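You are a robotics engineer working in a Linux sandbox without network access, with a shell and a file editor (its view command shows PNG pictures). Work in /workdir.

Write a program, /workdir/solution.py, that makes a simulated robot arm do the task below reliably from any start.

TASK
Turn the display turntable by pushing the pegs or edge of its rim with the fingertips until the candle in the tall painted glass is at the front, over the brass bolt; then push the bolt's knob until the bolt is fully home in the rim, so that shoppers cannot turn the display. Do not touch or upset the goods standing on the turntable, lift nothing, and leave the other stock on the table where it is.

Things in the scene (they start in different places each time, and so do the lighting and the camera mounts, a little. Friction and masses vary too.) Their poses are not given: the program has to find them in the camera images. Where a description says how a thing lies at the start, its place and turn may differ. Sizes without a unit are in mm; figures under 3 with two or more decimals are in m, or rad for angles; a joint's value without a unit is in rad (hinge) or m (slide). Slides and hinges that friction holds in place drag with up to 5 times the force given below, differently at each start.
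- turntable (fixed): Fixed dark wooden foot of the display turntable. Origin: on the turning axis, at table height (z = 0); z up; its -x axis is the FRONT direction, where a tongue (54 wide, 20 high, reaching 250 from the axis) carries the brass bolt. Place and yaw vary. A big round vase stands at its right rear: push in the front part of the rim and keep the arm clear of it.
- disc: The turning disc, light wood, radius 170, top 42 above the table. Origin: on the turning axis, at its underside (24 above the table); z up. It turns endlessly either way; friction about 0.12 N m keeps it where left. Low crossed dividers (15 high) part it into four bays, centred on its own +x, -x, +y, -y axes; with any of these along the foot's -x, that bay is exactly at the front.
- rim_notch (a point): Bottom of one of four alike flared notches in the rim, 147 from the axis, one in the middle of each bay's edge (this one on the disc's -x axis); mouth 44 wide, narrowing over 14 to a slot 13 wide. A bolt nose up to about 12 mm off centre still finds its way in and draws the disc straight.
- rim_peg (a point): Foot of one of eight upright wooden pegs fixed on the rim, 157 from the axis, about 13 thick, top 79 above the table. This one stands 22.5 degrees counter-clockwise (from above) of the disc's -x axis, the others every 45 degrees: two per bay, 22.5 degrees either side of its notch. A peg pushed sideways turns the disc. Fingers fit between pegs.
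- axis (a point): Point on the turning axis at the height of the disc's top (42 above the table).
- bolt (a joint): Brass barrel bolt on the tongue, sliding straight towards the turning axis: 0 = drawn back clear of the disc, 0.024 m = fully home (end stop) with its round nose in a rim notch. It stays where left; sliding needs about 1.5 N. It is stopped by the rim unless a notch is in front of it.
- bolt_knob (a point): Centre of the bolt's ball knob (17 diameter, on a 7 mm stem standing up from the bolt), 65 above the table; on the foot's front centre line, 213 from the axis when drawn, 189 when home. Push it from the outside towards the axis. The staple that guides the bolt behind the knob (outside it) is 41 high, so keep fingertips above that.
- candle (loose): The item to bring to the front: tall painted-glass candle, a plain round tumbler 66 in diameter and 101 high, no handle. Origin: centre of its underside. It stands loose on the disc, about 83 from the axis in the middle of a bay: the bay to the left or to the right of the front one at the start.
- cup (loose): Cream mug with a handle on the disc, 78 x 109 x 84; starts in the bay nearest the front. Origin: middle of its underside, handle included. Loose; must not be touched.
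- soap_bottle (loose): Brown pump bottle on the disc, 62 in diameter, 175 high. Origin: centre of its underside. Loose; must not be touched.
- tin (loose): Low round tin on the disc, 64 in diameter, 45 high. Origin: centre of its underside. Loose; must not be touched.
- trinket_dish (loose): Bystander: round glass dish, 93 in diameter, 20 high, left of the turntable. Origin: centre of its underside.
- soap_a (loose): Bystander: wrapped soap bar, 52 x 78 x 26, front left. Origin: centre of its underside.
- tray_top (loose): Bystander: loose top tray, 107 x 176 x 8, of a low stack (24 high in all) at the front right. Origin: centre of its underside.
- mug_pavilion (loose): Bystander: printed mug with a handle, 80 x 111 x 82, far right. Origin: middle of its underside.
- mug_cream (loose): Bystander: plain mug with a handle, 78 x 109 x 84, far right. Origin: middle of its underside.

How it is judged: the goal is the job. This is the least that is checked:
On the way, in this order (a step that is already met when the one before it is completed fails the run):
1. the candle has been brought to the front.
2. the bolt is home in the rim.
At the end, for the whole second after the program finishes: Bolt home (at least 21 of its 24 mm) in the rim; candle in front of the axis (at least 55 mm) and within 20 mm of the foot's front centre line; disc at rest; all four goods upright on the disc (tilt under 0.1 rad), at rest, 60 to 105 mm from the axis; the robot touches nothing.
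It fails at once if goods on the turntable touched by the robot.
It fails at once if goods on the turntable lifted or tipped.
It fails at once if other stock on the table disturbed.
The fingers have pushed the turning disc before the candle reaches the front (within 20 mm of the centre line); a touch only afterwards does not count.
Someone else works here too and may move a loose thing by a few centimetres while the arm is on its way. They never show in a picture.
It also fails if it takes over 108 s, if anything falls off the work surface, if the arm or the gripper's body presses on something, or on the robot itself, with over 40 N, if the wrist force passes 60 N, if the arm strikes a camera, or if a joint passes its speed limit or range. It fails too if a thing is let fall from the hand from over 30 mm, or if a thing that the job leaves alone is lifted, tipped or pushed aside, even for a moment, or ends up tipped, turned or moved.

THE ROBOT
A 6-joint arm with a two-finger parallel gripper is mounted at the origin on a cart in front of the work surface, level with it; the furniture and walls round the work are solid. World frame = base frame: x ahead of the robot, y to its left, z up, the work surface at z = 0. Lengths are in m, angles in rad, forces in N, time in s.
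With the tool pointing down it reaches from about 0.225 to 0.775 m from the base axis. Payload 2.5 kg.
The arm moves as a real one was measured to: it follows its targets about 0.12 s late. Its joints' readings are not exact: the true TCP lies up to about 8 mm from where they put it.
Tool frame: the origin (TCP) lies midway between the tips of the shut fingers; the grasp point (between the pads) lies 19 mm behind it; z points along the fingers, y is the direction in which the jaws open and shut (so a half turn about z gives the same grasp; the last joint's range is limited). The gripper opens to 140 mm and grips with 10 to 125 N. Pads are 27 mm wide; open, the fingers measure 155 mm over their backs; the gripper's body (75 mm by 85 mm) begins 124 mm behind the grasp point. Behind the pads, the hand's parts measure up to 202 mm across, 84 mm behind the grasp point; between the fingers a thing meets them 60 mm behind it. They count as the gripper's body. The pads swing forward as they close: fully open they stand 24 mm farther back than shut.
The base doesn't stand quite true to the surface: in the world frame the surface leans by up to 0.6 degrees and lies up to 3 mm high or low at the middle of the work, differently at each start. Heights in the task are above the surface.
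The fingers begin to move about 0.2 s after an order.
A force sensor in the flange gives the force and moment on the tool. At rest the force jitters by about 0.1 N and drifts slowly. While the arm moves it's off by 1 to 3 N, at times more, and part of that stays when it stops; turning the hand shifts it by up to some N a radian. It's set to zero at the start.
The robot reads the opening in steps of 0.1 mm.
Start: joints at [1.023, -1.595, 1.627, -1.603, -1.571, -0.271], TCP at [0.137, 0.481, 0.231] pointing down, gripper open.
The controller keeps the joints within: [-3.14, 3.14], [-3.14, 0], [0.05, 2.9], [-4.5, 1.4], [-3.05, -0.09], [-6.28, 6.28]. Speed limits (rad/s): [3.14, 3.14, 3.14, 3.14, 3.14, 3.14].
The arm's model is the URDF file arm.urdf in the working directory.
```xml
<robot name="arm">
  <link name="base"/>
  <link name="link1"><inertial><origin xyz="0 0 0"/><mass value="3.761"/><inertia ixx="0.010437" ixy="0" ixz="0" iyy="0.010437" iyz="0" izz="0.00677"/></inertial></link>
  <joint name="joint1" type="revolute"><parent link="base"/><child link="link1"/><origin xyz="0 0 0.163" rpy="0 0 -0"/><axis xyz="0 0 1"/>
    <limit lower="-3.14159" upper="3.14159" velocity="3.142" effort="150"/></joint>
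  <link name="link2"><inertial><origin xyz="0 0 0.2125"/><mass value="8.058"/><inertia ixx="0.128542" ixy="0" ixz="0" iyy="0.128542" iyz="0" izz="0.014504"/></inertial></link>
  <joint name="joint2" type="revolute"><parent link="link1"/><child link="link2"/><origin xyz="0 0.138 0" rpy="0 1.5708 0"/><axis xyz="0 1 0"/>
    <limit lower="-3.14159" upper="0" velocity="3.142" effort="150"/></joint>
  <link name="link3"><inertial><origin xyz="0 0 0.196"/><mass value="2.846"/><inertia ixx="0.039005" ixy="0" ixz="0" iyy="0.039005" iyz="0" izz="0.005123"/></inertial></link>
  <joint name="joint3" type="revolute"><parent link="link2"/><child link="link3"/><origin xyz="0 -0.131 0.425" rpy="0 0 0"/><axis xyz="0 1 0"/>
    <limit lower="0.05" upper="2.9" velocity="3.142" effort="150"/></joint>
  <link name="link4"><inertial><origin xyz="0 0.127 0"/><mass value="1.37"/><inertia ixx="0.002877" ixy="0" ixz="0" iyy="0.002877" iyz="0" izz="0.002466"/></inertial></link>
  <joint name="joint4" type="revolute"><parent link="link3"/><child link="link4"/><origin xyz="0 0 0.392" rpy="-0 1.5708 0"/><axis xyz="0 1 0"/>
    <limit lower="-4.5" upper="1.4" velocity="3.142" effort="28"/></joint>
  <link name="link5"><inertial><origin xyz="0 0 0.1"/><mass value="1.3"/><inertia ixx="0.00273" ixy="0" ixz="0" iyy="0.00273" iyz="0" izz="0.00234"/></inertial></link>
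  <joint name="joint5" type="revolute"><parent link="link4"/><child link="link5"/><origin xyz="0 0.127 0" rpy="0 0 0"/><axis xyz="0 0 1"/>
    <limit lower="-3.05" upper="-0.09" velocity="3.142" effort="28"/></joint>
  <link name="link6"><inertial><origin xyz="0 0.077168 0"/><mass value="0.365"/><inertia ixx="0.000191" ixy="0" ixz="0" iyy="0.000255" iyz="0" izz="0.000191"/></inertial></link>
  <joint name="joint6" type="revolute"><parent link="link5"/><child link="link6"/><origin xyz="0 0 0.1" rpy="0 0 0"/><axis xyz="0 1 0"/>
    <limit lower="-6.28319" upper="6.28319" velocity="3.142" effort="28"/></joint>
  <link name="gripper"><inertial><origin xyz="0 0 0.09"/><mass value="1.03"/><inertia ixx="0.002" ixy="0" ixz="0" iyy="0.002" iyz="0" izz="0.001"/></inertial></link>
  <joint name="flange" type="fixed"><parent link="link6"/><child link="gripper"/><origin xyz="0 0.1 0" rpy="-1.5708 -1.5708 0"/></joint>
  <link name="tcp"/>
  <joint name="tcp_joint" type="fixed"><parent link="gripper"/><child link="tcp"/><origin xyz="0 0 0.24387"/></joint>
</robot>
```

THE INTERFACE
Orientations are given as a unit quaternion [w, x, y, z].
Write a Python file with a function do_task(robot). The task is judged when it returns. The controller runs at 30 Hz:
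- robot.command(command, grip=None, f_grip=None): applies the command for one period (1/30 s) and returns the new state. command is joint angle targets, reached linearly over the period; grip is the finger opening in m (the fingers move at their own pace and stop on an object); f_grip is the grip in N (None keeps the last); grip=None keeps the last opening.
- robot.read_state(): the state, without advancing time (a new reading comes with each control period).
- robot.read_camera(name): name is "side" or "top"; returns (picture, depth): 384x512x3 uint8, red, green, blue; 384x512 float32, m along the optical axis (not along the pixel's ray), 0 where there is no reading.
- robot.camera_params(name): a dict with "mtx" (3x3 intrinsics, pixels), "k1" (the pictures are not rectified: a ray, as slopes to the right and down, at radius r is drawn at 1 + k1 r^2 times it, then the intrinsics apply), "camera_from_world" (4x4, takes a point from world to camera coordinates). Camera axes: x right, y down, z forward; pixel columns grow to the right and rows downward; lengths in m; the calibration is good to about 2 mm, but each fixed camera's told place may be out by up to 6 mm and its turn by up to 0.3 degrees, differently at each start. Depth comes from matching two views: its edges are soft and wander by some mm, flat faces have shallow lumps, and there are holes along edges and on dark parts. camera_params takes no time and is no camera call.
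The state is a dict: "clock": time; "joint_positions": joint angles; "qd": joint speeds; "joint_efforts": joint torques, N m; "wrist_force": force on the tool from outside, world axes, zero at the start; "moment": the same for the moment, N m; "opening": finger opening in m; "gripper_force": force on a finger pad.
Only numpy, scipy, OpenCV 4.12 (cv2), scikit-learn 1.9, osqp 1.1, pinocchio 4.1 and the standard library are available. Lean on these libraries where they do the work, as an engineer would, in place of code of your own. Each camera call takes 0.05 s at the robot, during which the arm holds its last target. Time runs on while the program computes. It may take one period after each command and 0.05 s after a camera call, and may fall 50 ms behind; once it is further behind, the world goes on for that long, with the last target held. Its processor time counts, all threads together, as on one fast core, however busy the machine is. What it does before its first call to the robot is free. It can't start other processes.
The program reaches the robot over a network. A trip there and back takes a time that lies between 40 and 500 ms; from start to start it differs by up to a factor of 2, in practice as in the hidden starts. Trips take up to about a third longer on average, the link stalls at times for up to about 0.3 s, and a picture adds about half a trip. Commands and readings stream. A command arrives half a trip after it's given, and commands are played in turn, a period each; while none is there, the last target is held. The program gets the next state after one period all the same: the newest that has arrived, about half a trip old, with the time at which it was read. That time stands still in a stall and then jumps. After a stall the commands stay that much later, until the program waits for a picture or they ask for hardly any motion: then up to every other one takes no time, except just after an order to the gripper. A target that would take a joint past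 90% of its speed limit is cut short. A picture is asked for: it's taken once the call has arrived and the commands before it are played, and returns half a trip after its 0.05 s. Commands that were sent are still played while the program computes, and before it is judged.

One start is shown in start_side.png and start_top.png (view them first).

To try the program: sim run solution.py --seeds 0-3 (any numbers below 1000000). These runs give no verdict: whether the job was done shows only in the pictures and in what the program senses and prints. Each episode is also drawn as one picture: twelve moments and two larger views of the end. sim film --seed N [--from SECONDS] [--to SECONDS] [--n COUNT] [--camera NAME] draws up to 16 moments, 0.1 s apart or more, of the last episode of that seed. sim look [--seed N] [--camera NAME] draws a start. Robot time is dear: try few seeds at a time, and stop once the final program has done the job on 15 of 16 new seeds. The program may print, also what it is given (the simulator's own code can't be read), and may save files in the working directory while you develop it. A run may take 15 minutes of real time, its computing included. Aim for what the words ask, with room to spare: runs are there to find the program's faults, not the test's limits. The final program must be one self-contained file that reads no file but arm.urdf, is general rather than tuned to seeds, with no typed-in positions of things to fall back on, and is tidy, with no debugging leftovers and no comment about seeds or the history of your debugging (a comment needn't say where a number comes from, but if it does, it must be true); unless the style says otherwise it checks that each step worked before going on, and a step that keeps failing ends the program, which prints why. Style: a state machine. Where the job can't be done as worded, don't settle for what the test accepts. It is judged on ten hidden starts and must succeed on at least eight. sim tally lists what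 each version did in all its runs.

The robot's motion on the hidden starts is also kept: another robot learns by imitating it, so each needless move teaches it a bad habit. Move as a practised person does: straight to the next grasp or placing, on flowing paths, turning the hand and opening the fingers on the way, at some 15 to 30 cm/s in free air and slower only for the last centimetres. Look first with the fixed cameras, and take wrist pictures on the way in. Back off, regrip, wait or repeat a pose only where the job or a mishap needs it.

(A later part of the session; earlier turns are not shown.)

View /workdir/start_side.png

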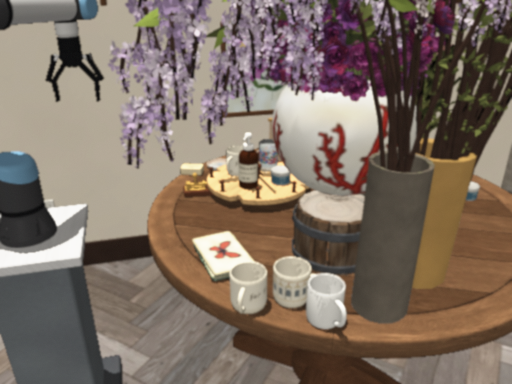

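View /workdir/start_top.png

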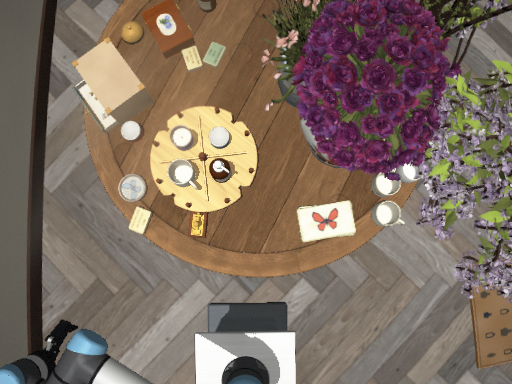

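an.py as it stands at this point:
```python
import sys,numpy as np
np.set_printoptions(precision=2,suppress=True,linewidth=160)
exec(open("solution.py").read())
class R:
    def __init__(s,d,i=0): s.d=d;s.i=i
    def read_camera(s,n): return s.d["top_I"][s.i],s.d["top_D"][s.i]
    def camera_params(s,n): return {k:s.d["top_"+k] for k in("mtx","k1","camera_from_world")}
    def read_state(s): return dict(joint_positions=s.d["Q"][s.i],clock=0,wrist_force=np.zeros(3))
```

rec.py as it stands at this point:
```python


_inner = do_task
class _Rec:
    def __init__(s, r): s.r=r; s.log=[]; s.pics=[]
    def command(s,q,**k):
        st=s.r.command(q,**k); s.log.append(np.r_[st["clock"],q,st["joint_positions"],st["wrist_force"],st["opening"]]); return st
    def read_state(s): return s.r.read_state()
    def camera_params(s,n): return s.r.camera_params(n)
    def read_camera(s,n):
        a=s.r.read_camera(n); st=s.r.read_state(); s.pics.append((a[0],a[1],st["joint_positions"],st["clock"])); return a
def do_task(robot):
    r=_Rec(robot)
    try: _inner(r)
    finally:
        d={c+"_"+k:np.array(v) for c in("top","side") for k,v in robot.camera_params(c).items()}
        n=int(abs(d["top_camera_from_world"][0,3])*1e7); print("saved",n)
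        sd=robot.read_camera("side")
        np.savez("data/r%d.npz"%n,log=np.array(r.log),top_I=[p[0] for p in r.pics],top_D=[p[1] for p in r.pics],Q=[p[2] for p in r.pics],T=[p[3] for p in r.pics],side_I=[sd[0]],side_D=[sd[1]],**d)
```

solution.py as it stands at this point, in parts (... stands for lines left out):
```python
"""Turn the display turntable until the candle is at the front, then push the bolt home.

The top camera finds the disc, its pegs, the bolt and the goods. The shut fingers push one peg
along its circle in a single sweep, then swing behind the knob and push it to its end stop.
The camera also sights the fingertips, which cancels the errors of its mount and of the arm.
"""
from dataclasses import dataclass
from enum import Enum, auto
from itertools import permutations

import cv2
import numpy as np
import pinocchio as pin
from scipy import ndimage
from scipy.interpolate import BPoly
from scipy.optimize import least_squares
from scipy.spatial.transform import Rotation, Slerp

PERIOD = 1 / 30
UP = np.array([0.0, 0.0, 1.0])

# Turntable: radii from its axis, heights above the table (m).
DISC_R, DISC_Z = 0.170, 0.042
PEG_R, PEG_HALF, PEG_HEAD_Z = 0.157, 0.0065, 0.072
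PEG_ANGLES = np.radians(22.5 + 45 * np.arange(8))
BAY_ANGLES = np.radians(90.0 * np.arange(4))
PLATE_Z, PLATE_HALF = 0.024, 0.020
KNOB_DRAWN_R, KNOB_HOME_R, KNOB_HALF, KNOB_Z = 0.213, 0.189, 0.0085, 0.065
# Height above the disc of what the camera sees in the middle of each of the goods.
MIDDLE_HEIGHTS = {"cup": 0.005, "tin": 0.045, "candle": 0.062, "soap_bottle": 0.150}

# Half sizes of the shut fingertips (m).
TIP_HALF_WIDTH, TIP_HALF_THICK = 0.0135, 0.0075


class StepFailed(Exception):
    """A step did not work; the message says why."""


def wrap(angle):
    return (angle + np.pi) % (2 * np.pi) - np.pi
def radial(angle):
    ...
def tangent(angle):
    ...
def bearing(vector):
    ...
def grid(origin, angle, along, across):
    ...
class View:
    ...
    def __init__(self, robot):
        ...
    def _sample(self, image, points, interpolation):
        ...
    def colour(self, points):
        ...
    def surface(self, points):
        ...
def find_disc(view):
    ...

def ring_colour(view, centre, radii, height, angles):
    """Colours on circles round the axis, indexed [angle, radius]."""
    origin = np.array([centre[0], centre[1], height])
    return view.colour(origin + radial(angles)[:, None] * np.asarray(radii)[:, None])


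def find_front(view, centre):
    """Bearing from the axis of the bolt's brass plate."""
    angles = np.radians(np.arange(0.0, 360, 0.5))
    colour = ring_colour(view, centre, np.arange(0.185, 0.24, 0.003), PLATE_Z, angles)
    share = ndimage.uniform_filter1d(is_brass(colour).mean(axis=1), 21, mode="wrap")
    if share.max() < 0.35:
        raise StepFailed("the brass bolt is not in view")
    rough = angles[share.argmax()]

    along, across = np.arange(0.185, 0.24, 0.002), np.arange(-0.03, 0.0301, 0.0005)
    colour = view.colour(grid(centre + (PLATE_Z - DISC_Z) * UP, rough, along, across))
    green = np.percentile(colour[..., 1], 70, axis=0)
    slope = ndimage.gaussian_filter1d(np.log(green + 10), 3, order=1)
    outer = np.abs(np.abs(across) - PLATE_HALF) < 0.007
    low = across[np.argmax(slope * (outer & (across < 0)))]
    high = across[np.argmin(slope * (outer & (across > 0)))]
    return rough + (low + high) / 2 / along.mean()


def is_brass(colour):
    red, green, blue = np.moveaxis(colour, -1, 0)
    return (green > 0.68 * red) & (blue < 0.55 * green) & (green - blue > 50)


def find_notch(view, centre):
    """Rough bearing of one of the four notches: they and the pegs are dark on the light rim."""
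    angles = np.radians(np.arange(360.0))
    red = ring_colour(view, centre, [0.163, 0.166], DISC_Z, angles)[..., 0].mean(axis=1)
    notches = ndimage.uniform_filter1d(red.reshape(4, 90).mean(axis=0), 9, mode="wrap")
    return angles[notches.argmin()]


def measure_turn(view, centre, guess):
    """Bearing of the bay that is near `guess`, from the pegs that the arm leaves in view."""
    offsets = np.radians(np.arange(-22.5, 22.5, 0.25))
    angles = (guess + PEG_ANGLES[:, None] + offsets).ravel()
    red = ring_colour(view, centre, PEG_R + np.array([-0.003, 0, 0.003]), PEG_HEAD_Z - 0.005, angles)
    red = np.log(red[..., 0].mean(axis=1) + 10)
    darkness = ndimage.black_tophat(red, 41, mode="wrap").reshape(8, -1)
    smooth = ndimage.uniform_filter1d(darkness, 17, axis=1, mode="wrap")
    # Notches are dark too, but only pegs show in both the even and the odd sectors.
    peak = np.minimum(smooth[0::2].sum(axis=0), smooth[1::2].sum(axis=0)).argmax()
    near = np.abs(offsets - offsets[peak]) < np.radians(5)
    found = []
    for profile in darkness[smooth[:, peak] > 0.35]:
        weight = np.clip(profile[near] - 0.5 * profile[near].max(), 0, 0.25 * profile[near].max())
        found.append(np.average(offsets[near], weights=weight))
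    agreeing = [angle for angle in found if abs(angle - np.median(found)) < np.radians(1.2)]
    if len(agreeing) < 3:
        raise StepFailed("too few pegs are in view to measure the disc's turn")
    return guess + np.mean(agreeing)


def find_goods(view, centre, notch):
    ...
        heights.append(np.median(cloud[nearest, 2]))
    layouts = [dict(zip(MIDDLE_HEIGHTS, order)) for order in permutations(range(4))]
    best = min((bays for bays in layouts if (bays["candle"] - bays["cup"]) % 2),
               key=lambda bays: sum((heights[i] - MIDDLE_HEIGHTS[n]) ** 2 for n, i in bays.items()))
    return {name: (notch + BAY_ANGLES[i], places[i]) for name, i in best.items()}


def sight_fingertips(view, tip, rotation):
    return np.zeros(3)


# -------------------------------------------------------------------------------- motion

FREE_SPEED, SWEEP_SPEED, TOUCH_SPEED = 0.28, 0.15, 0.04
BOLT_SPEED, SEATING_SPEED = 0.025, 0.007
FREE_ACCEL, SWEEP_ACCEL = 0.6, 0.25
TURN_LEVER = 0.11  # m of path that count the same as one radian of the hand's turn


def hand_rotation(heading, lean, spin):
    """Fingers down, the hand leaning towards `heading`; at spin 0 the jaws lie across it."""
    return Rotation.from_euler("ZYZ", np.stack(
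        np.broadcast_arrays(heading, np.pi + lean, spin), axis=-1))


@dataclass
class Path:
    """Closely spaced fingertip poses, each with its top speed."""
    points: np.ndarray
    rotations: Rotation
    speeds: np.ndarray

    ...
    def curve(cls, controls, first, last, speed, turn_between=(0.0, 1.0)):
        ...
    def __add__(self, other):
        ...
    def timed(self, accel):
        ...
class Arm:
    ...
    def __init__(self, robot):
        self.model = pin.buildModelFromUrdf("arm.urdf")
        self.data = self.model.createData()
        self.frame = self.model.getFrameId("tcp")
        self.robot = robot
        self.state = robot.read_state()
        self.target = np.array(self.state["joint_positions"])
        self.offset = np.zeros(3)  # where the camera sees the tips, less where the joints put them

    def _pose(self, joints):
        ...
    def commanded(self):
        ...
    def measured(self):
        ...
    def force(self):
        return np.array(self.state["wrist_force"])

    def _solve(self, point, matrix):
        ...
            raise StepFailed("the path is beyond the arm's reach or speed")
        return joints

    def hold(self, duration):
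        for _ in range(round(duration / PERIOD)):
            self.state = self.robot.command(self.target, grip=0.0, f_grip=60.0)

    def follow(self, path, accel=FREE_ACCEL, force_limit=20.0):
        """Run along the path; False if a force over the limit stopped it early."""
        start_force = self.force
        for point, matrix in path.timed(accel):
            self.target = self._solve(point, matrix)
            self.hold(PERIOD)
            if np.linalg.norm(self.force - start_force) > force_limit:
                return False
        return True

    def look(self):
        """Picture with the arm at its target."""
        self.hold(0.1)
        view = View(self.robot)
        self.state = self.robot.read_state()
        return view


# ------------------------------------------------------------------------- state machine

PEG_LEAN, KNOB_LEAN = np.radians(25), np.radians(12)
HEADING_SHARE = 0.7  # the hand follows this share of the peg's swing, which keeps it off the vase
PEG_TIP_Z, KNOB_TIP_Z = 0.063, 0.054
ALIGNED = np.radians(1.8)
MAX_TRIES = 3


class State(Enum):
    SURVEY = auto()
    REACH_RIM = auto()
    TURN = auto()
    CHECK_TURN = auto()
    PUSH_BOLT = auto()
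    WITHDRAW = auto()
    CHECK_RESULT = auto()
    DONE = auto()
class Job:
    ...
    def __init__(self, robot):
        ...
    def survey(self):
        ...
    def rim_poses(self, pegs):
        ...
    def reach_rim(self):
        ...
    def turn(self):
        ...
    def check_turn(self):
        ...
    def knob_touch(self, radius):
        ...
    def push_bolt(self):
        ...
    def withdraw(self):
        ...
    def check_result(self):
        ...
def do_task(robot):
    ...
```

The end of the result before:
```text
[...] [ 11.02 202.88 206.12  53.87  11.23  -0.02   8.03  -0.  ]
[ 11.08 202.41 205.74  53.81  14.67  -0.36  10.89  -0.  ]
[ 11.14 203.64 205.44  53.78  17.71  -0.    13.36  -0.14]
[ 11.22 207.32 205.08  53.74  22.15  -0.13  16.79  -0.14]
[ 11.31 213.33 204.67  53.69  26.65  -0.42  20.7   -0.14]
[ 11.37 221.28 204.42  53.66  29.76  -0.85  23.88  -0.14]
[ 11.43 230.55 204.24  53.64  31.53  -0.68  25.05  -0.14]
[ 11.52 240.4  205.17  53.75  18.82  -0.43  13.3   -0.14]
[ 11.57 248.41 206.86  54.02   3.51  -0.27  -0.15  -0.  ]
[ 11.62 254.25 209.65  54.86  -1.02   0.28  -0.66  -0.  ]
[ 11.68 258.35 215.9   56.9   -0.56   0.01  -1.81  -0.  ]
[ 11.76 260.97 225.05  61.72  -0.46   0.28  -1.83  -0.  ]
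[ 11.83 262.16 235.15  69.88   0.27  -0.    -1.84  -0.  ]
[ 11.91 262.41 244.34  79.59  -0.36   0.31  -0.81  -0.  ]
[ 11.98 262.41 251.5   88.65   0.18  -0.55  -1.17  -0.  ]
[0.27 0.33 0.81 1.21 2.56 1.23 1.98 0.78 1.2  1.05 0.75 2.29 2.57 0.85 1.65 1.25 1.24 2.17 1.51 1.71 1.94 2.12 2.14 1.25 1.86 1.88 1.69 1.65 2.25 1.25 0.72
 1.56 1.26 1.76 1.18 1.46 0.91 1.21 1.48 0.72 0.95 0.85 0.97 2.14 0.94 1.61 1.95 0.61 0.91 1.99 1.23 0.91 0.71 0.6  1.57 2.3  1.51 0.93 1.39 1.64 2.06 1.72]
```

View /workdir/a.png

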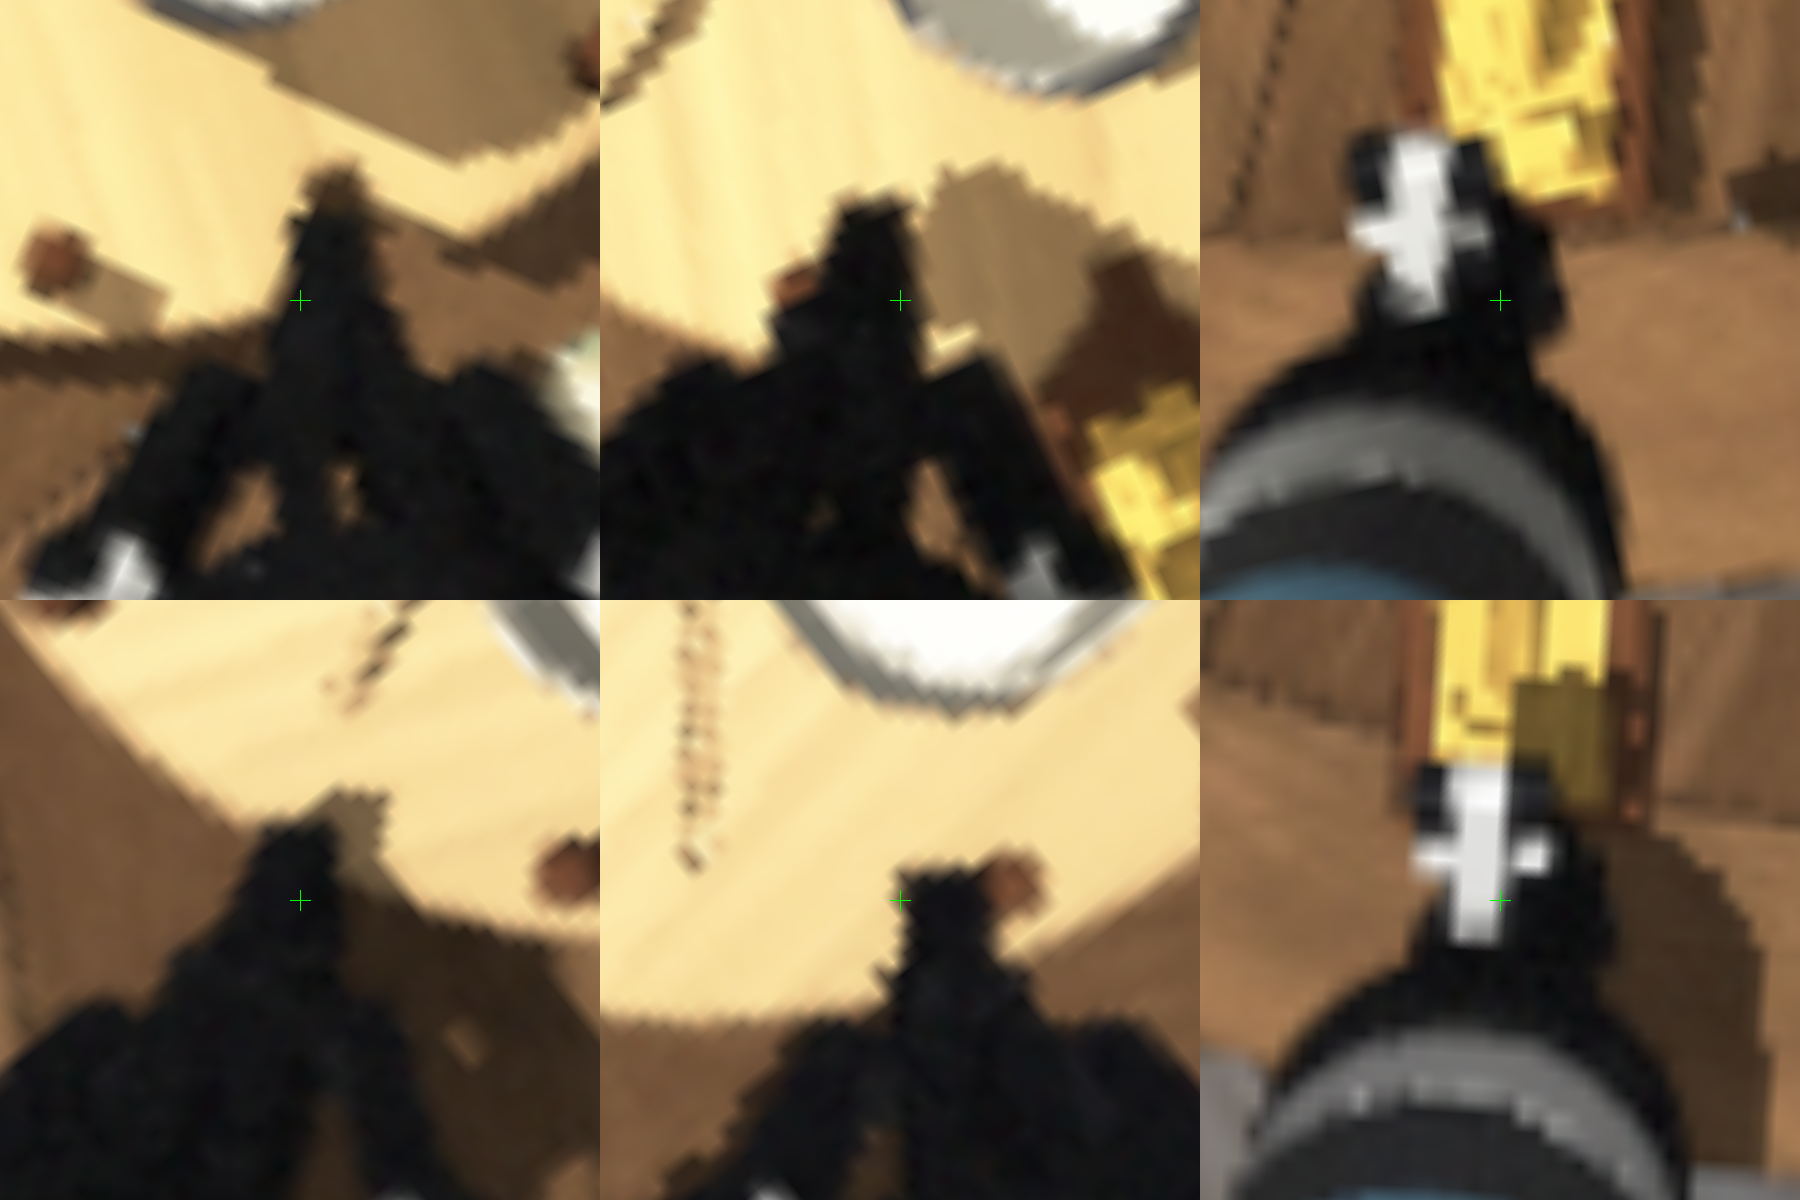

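```bash
cd /workdir; cat >> an.py <<'E'
class RS:
    def __init__(s,d,i=0): s.d=d;s.i=i
    def read_camera(s,n): return s.d["side_I"][s.i],s.d["side_D"][s.i]
    def camera_params(s,n): return {k:s.d["side_"+k] for k in("mtx","k1","camera_from_world")}
E
cat > a2.py <<'E'
from an import *
rows=[]
for n in sys.argv[1:]:
    d=dict(np.load(f"data/r{n}.npz"));j=Job(R(d));j.survey();L=d["log"]
    for i in(1,2):
        k=np.nonzero(L[:,0]<d["T"][i]-.05)[0][-1]
        print("cmd-meas",(j.arm._pose(L[k,1:7])[0]-j.arm._pose(d["Q"][i])[0])*1e3)
    v=View(RS(d));o=radial(j.front)
    a=np.arange(.32,.14,-.0002);z=np.arange(.18,0,-.0002)
    P=j.centre-.042*UP+a[None,:,None]*o+z[:,None,None]*UP
    im=v.colour(P).astype(np.uint8)[...,::-1].copy()
    p=j.arm._pose(L[-1,1:7])[0]
    for r,h in(((p-j.centre)@o,p[2]),(.189,.065),(.213,.065),(.25,.02)): cv2.drawMarker(im,(int((.32-r)/.0002),int((.18-h)/.0002)),(0,255,0))
    rows.append(im)
cv2.imwrite("a.png",np.hstack(rows))
E
python3 a2.py 226372 350227; sim film --seed 3 --from 11.3 --to 11.4 --n 1 --camera side
```

View /workdir/a.png

```text
cmd-meas [ 0.1  -0.01 -0.03]
cmd-meas [-0.02  0.17 -0.08]
cmd-meas [ 0.07 -0.03 -0.02]
cmd-meas [ 0.06 -0.18  0.03]
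picture: /workdir/pics/part_0_3.png
```

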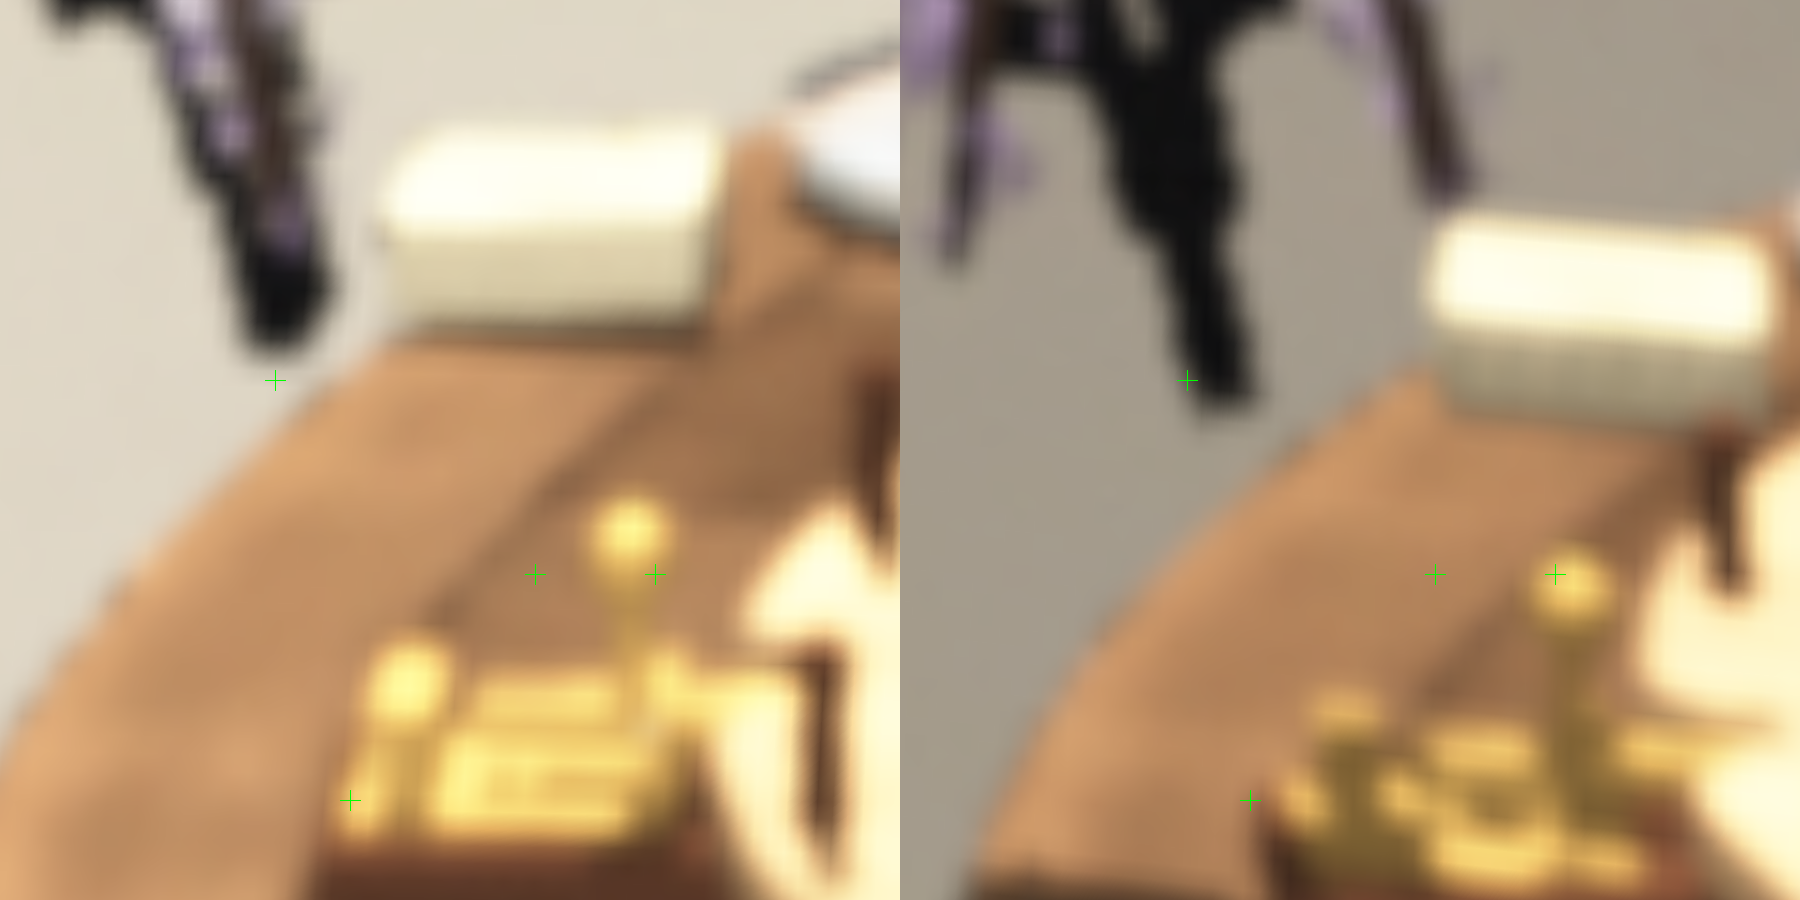

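```bash
cd /workdir; python3 - <<'E'
s=open("p1.py").read()
s=s[:s.index("def sight_fingertips")]+'''def sight_fingertips(view, tip, rotation):
    """Level shift from `tip` to where the leaning fingertips are seen, or None if they are not."""
    width, across, forward = rotation.as_matrix().T
    corner = tip + TIP_HALF_WIDTH * width * np.sign(width[2])
    ray = corner - view.eye
    along = ray * forward[2] / ray[2] - forward  # up the fingers, as the camera sees them
    along /= np.linalg.norm(along)
    a, b = np.mgrid[-32:33, -32:33][..., None] * 0.001
    shifts = a * along + b * across
    red, _, blue = np.moveaxis(view.colour(corner + shifts), -1, 0)
    # The fingers are a neutral black, whereas wood stays warm even in shadow.
    black = np.interp(red - blue, [6, 22], [1, 0]) * (red < 90)
    a, b = np.mgrid[-12:13, -12:13] * 0.001
    finger = (a >= 0) & (np.abs(b) < TIP_HALF_THICK)
    template = finger / finger.sum() - ~finger / (~finger).sum()
    score = cv2.filter2D(black, -1, template)[12:-12, 12:-12]
    if score.max() < 0.45:
        return None
    return shifts[12:-12, 12:-12][score > score.max() - 0.03].mean(axis=0)
'''
s=s.replace('''"soap_bottle": 0.150}
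''','''"soap_bottle": 0.150}
GOODS_HALF = 0.039
''')
b=s[s.index("def is_brass"):s.index("def find_notch")]
s=s.replace(b,"").replace("def find_front",b+"def find_front")
s=s.replace("PEG_HEAD_Z = 0.157, 0.0065, 0.072","PEG_SEEN_Z = 0.157, 0.0065, 0.067").replace("PEG_HEAD_Z - 0.005","PEG_SEEN_Z")
s=s.replace("four notches: they and the pegs are dark on the light rim.","four notches, which are dark gaps in the light rim.")
open("p1.py","w").write(s)
s=open("p2.py").read()
s=s.replace("0.025, 0.007","0.025, 0.005")
s=s.replace('''    def follow(self, path, accel=FREE_ACCEL, force_limit=20.0):
        """Run along the path; False if a force over the limit stopped it early."""
        start_force = self.force
        for point, matrix in path.timed(accel):
            self.target = self._solve(point, matrix)
            self.hold(PERIOD)
            if np.linalg.norm(self.force - start_force) > force_limit:
                return False
''','''    def follow(self, path, accel=FREE_ACCEL, force_limit=BLOCKED_FORCE):
        """Run along the path; False if a force over the limit stopped it early."""
        for point, matrix in path.timed(accel):
            self.target = self._solve(point, matrix)
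            self.hold(PERIOD)
            if self.force > force_limit:
                return False
''').replace('np.array(self.state["wrist_force"])','np.linalg.norm(self.state["wrist_force"])')
s=s.replace("TURN_LEVER =","BLOCKED_FORCE = 14.0  # N, more than the disc or the bolt can drag\nTURN_LEVER =")
s=s[:s.index("PEG_LEAN, KNOB")]+'''PEG_LEAN, KNOB_LEAN = np.radians(25), np.radians(12)  # outwards, away from the goods
HEADING_SHARE = 0.7  # the hand follows this share of the peg's swing, which keeps it off the vase
SWEEP_BIAS = np.radians(-10)  # sweeps are centred a little to the left, away from the vase
PEG_TIP_R, PEG_TIP_Z, KNOB_TIP_Z = 0.154, 0.062, 0.054
STOP_SHORT = np.radians(2.5)  # a long sweep stops short: the fingers can't pull the disc back
ALIGNED, OVERSHOT = np.radians(1.2), np.radians(2.5)
MIN_CLEARANCE = 0.006
HOME_TOLERANCE = 0.008
MAX_TRIES = 4


class State(Enum):
    SURVEY = auto()
    REACH_RIM = auto()
    CHECK_REACH = auto()
    TURN = auto()
    CHECK_TURN = auto()
    PUSH_BOLT = auto()
    WITHDRAW = auto()
    CHECK_RESULT = auto()
    DONE = auto()


class Job:
    """One method per state; each returns the next state or raises StepFailed."""

    def __init__(self, robot):
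        self.robot = robot
        self.arm = Arm(robot)
        self.centre = None  # of the disc's top
        self.front = None  # bearing of the bolt from the axis
        self.bay = None  # bearing of the candle's bay
        self.goods = None
        self.sense = 1.0  # +1 when turning counter-clockwise
        self.peg = None  # the pushed peg's angle from the candle's bay
        self.spin = 0.0  # which way round the hand is held at the rim
        self.on_peg = False
        self.reach_offset = None  # the arm's offset where the sweep began
        self.bolt_home = False

    def run(self):
        state, tries = State.SURVEY, Counter()
        while state is not State.DONE:
            tries[state] += 1
            if tries[state] > MAX_TRIES * (2 if state in (State.TURN, State.CHECK_TURN) else 1):
                raise StepFailed(f"{state.name} keeps failing")
            state = getattr(self, state.name.lower())()

    # Geometry

    @property
    def turn_left(self):
        return wrap(self.front - self.bay)

    def read_disc(self, view, notch):
        """Update the disc's turn and the goods, given the rough bearing of any notch."""
        self.goods = find_goods(view, self.centre, measure_turn(view, self.centre, notch))
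        self.bay = self.goods["candle"][0]

    def rim_poses(self, pegs):
        """Fingertip pose(s) touching the trailing side of a peg at the given bearing(s)."""
        to_base = bearing(-self.centre)
        heading = to_base + HEADING_SHARE * wrap(pegs - to_base)
        points = (self.centre + PEG_R * radial(pegs) + (PEG_TIP_Z - DISC_Z) * UP
                  + (PEG_TIP_R - PEG_R) * radial(heading)
                  - self.sense * (PEG_HALF + TIP_HALF_THICK) * tangent(heading))
        return points, hand_rotation(heading, PEG_LEAN, self.spin)

    def has_room(self, peg):
        """Whether the fingers keep clear of the goods while they push this peg."""
        behind = self.bay + peg - self.sense * np.radians(8)
        corner = self.centre + (PEG_TIP_R - TIP_HALF_WIDTH) * radial(behind)
        return all(np.linalg.norm(corner - place) > GOODS_HALF + MIN_CLEARANCE
                   for _, place in self.goods.values())

    def knob_touch(self, radius):
        """Fingertip point at which the back of the finger touches the knob at this radius."""
        reach = ((KNOB_HALF + TIP_HALF_THICK) / np.cos(KNOB_LEAN)
                 - (KNOB_Z - KNOB_TIP_Z) * np.tan(KNOB_LEAN))
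        return self.centre + (radius + reach) * radial(self.front) + (KNOB_TIP_Z - DISC_Z) * UP

    def exit_point(self, here):
        """Control point that takes the fingers up and out of the rim, away from the peg."""
        side = bearing(here - self.centre)
        return here + 0.04 * UP + 0.04 * radial(side) - self.sense * 0.015 * tangent(side)

    # States

    def survey(self):
        view = View(self.robot)
        try:
            self.centre = find_disc(view)
            self.front = find_front(view, self.centre)
            self.read_disc(view, find_notch(view, self.centre))
        except StepFailed as reason:
            print(f"Survey failed: {reason}.")
            return State.SURVEY
        print(f"The candle needs a turn of {np.degrees(self.turn_left):+.0f} degrees.")
        return State.REACH_RIM

    def reach_rim(self):
        """Come in just above the gap behind the peg whose sweep lies nearest the robot."""
        here, held = self.arm.commanded()
        at_turntable = self.peg is not None
        controls = [here, self.exit_point(here)] if at_turntable else [here]
        turn = self.turn_left
        self.sense, self.on_peg = np.copysign(1.0, turn), False
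        middle = bearing(-self.centre) + SWEEP_BIAS
        off_middle = {peg: abs(wrap(self.bay + peg + turn / 2 - middle)) for peg in PEG_ANGLES}
        usable = [peg for peg in PEG_ANGLES if off_middle[peg] < np.pi / 4 and self.has_room(peg)]
        if not usable:
            raise StepFailed("the goods stand too close to the front pegs")
        self.peg = min(usable, key=off_middle.get)
        gap = self.bay + self.peg - self.sense * np.radians(12)
        self.spin = min((0.0, np.pi), key=lambda spin: (
            hand_rotation(gap + turn / 2, 0, spin) * held.inv()).magnitude())
        point, rotation = self.rim_poses(gap)
        hover = point + 0.014 * radial(gap) + 0.03 * UP
        if at_turntable:
            halfway = bearing(here + hover - 2 * self.centre)
            controls.append(self.centre + 2 * DISC_R * radial(halfway) + 0.1 * UP)
        controls += [hover + 0.08 * radial(gap) + 0.08 * UP, hover]
        if not self.arm.follow(Path.curve(controls, held, rotation, FREE_SPEED, (0.1, 1.0))):
            raise StepFailed("the hand met something on its way to the rim")
        return State.CHECK_REACH

    def check_reach(self):
        """Sight the fingertips, and see whether anything was moved meanwhile."""
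        view = self.arm.look()
        if self.arm.state["opening"] > 0.003:
            raise StepFailed("the fingers did not shut")
        shift = sight_fingertips(view, *self.arm.measured())
        if shift is None:
            print("The fingertips are not seen at the rim; going by the joints.")
        else:
            self.arm.offset += shift
        self.reach_offset = self.arm.offset.copy()
        self.read_disc(view, self.bay)
        if not self.has_room(self.peg):
            print("One of the goods now stands too close to the peg.")
            return State.REACH_RIM
        return State.TURN

    def turn(self):
        """Push the peg along its circle, first dipping in behind it if need be."""
        here, held = self.arm.commanded()
        angle = self.sense * self.turn_left
        if angle > np.radians(15):
            angle -= STOP_SHORT
        swing = np.linspace(0 if self.on_peg else -np.radians(2.5), angle, 200)
        points, rotations = self.rim_poses(self.bay + self.peg + self.sense * swing)
        if self.on_peg:
            end = here + points[-1] - points[0]
            path = Path.curve([here, end], held, held, TOUCH_SPEED)
        else:
            onward = (points[1] - points[0]) / np.linalg.norm(points[1] - points[0])
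            dip = [here, points[0] - 0.02 * onward, points[0]]
            speeds = np.where(swing < np.radians(1.5), TOUCH_SPEED, SWEEP_SPEED)
            path = Path.curve(dip, held, rotations[0], SWEEP_SPEED) + Path(points, rotations, speeds)
        if not self.arm.follow(path, SWEEP_ACCEL):
            raise StepFailed("the fingers are blocked at the rim")
        self.on_peg = True
        self.bay += self.sense * angle
        return State.CHECK_TURN

    def check_turn(self):
        view = self.arm.look()
        self.read_disc(view, find_notch(view, self.centre))
        shift = sight_fingertips(view, *self.arm.measured())
        if shift is not None:
            self.arm.offset += shift
        short = self.sense * self.turn_left
        print(f"The candle's bay is {np.degrees(short):.1f} degrees short of the front.")
        if -OVERSHOT < short < ALIGNED:
            return State.PUSH_BOLT
        return State.TURN if 0 < short < np.radians(8) else State.REACH_RIM

    def push_bolt(self):
        """Swing behind the knob, flat of the finger first, and push until the end stop is felt."""
        # The knob lies between the two places at which the fingertips were sighted.
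        self.arm.offset = (self.arm.offset + self.reach_offset) / 2
        here, held = self.arm.commanded()
        out = radial(self.front)
        rotation = min((hand_rotation(self.front, KNOB_LEAN, side * np.pi / 2) for side in (-1, 1)),
                       key=lambda option: (option * held.inv()).magnitude())
        behind, home = self.knob_touch(KNOB_DRAWN_R + 0.006), self.knob_touch(KNOB_HOME_R)
        nearly, beyond = home + 0.004 * out, home - 0.012 * out
        over = [self.exit_point(here), behind + 0.035 * out + 0.06 * UP] if self.on_peg else []
        swing = [here, *over, behind + 0.025 * out, behind]
        self.on_peg = False
        self.arm.follow(Path.curve(swing, held, rotation, FREE_SPEED, (0.1, 0.85))
                        + Path.curve([behind, nearly], rotation, rotation, BOLT_SPEED)
                        + Path.curve([nearly, beyond], rotation, rotation, SEATING_SPEED))
        # The end stop keeps pushing back, whereas a snag at the notch gives way.
        while True:
            self.arm.hold(0.2)
            here = self.arm.commanded()[0]
            if self.arm.force > BLOCKED_FORCE or (here - beyond) @ out < 0.001:
                break
            self.arm.follow(Path.curve([here, beyond], rotation, rotation, SEATING_SPEED))
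        short = (self.arm.measured()[0] - home) @ out
        self.bolt_home = self.arm.force > BLOCKED_FORCE and abs(short) < HOME_TOLERANCE
        print(f"The push ended {1000 * short:+.1f} mm from the expected stop, "
              f"at {self.arm.force:.0f} N.")
        return State.WITHDRAW

    def withdraw(self):
        here, held = self.arm.commanded()
        out = radial(bearing(here - self.centre))
        controls = [here, here + 0.025 * out + 0.005 * UP, here + 0.06 * out + 0.05 * UP]
        self.arm.follow(Path.curve(controls, held, held, FREE_SPEED), force_limit=np.inf)
        return State.CHECK_RESULT

    def check_result(self):
        view = self.arm.look()
        self.read_disc(view, find_notch(view, self.centre))
        if abs(self.turn_left) > (OVERSHOT if self.bolt_home else ALIGNED):
            print("The notch is not in line with the bolt.")
            return State.REACH_RIM
        if not self.bolt_home:
            print("The bolt's end stop was not felt where it should be.")
            return State.PUSH_BOLT
        candle = self.goods["candle"][1] - self.centre
        ahead, aside = candle @ radial(self.front), abs(candle @ tangent(self.front))
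        if ahead < 0.055 or aside > 0.020:
            raise StepFailed("the bolt is home, but the candle stands off the middle of its bay")
        print(f"Done: bolt home, candle {1000 * ahead:.0f} mm in front of the axis "
              f"and {1000 * aside:.0f} mm off the centre line.")
        return State.DONE


def do_task(robot):
    job = Job(robot)
    try:
        job.run()
    except StepFailed as reason:
        print(f"Giving up: {reason}.")
        if job.on_peg or job.arm.force > BLOCKED_FORCE:
            job.withdraw()
'''
s=s.replace("        self.bay += self.sense * angle\n","")
open("solution.py","w").write(open("p1.py").read().replace("from dataclasses","from collections import Counter\nfrom dataclasses")+s)
E
rm p1.py p2.py t1.py
cat > a3.py <<'E'
from an import *
for n in sys.argv[1:]:
    d=dict(np.load(f"data/r{n}.npz"));j=Job(R(d));j.survey()
    for i in range(len(d["Q"])):
        v=View(R(d,i));p,r=j.arm._pose(d["Q"][i]);n0=find_notch(v,j.centre);j.read_disc(v,n0)
        s=sight_fingertips(v,p,r) if 0<i<len(d["Q"])-1 else None
        print(np.degrees([wrap(4*(n0-j.bay))/4,j.turn_left]),None if s is None else s*1e3,[(k,round(1e3*(p-j.centre)@radial(b)),round(1e3*(p-j.centre)@tangent(b))) for k,(b,p) in j.goods.items()])
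E
python3 a3.py 226372 350227
```

```text
The candle needs a turn of -57 degrees.
[  0.31 -56.69] None [('cup', 80, -14), ('tin', 79, 0), ('candle', 85, 3), ('soap_bottle', 74, 1)]
[  0.32 -56.68] [ 4.17 -3.66 -0.  ] [('cup', 79, -18), ('tin', 83, 5), ('candle', 86, 1), ('soap_bottle', 71, 1)]
[0.62 1.62] [ 3.7   2.69 -0.  ] [('cup', 79, -15), ('tin', 85, -1), ('candle', 83, 2), ('soap_bottle', 69, -5)]
[-0.33  0.67] None [('cup', 83, -18), ('tin', 84, -2), ('candle', 81, 1), ('soap_bottle', 70, -8)]
The candle needs a turn of +115 degrees.
[  0.46 115.46] None [('cup', 87, -24), ('tin', 88, 2), ('candle', 88, -2), ('soap_bottle', 87, -8)]
[  0.45 115.45] [-0.17 -2.46  0.  ] [('cup', 87, -23), ('tin', 91, -3), ('candle', 94, -4), ('soap_bottle', 86, -8)]
[ 0.17 -2.83] [ -0.02 -11.76  -0.  ] [('cup', 87, -12), ('tin', 87, -1), ('candle', 85, -2), ('soap_bottle', 82, -6)]
[ 0.45 -0.55] None [('cup', 80, -14), ('tin', 86, -5), ('candle', 83, -1), ('soap_bottle', 74, -4)]
```

```bash
cd /workdir; python3 - <<'E'
s=open("solution.py").read()
def rep(a,b):
    global s
    assert a in s,a
    s=s.replace(a,b)
rep("    return shifts[12:-12, 12:-12][score > score.max() - 0.03].mean(axis=0)","    return shifts[12:-12, 12:-12][score > score.max() - 0.03].mean(axis=0) - COLOUR_BLEED * along")
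rep("0.0135, 0.0075\n","0.0135, 0.0075\nCOLOUR_BLEED = 0.0035  # blur makes the black fingers look this much shorter\n")
rep('''        self.spin = min((0.0, np.pi), key=lambda spin: (
            hand_rotation(gap + turn / 2, 0, spin) * held.inv()).magnitude())
''','''        if (self.rim_poses(gap)[1].inv() * held).as_matrix()[1, 1] < 0:
            self.spin = np.pi - self.spin
''')
rep('np.linalg.norm(self.state["wrist_force"])\n','''np.linalg.norm(self.state["wrist_force"] - self.force_zero)

    def tare(self):
        self.force_zero = np.array(self.state["wrist_force"])
''')
rep("        self.offset = np.zeros(3)","        self.force_zero = np.zeros(3)\n        self.offset = np.zeros(3)")
rep("force_limit=BLOCKED_FORCE):","force_limit=BLOCKED_FORCE, tare_at=None):")
rep("            if self.force > force_limit:","""            if tare_at is not None and np.linalg.norm(point - tare_at) < 0.001:
                self.tare()
            if self.force > force_limit:""")
rep("+ Path.curve([nearly, beyond], rotation, rotation, SEATING_SPEED))","+ Path.curve([nearly, beyond], rotation, rotation, SEATING_SPEED),\n                        tare_at=behind)")
rep('''did not shut")\n''','''did not shut")\n        self.arm.tare()\n''')
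rep("BLOCKED_FORCE = 14.0","BLOCKED_FORCE = 13.0")
open("solution.py","w").write(s)
s=open("rec.py").read()
rep("    r=_Rec(robot)\n","    r=_Rec(robot); s0=robot.read_camera('side')\n")
rep("side_I=[sd[0]],side_D=[sd[1]]","side_I=[sd[0],s0[0]],side_D=[sd[1],s0[1]]")
open("rec.py","w").write(s)
E
cat solution.py rec.py > dev.py; sim run dev.py --seeds 4-9 | tee o.txt
```

```text
seed 4: ran (15.54 s)
  peaks (forces smoothed over 0.04 s; joint_speed as a share of its limit): {'wrist_N': 24.68, 'joint_speed': 0.35}
  printed:
    The candle needs a turn of +114 degrees.
    The candle's bay is 1.9 degrees short of the front.
    The candle's bay is -0.1 degrees short of the front.
    The push ended +0.7 mm from the expected stop, at 19 N.
    Done: bolt home, candle 87 mm in front of the axis and 3 mm off the centre line.
    saved 305963
seed 5: ran (14.63 s)
  peaks (forces smoothed over 0.04 s; joint_speed as a share of its limit): {'wrist_N': 24.14, 'joint_speed': 0.63}
  printed:
    The candle needs a turn of -56 degrees.
    The candle's bay is 2.3 degrees short of the front.
    The candle's bay is 0.1 degrees short of the front.
    The push ended +0.2 mm from the expected stop, at 20 N.
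    Done: bolt home, candle 79 mm in front of the axis and 1 mm off the centre line.
    saved 325372
seed 6: ran (15.18 s)
  peaks (forces smoothed over 0.04 s; joint_speed as a share of its limit): {'wrist_N': 22.77, 'joint_speed': 0.62}
  printed:
    The candle needs a turn of -77 degrees.
    The fingertips are not seen at the rim; going by the joints.
    The candle's bay is 3.7 degrees short of the front.
    The candle's bay is -0.1 degrees short of the front.
    The push ended +3.5 mm from the expected stop, at 19 N.
    Done: bolt home, candle 75 mm in front of the axis and 6 mm off the centre line.
    saved 661511
seed 7: ran (14.05 s)
  peaks (forces smoothed over 0.04 s; joint_speed as a share of its limit): {'wrist_N': 22.15, 'joint_speed': 0.56}
  printed:
    The candle needs a turn of +66 degrees.
    The candle's bay is 2.5 degrees short of the front.
    The candle's bay is -0.2 degrees short of the front.
    The push ended +1.0 mm from the expected stop, at 17 N.
    Done: bolt home, candle 79 mm in front of the axis and 3 mm off the centre line.
    saved 557812
seed 8: ran (13.82 s)
  peaks (forces smoothed over 0.04 s; joint_speed as a share of its limit): {'wrist_N': 19.81, 'joint_speed': 0.35}
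  printed:
    The candle needs a turn of -80 degrees.
    The candle's bay is 0.9 degrees short of the front.
    The push ended +1.3 mm from the expected stop, at 15 N.
    Done: bolt home, candle 79 mm in front of the axis and 0 mm off the centre line.
    saved 347784
seed 9: ran (14.11 s)
  peaks (forces smoothed over 0.04 s; joint_speed as a share of its limit): {'wrist_N': 23.52, 'joint_speed': 0.59}
  printed:
    The candle needs a turn of +59 degrees.
    The candle's bay is 2.1 degrees short of the front.
    The candle's bay is -0.2 degrees short of the front.
    The push ended -1.0 mm from the expected stop, at 19 N.
    Done: bolt home, candle 84 mm in front of the axis and 2 mm off the centre line.
    saved 315900
seed 4 drawn, picture: /workdir/pics/film_14_4.png
seed 5 drawn, picture: /workdir/pics/film_14_5.png
seed 6 drawn, picture: /workdir/pics/film_14_6.png
seed 7 drawn, picture: /workdir/pics/film_14_7.png
seed 8 drawn, picture: /workdir/pics/film_14_8.png
seed 9 drawn, picture: /workdir/pics/film_14_9.png
6 run
```

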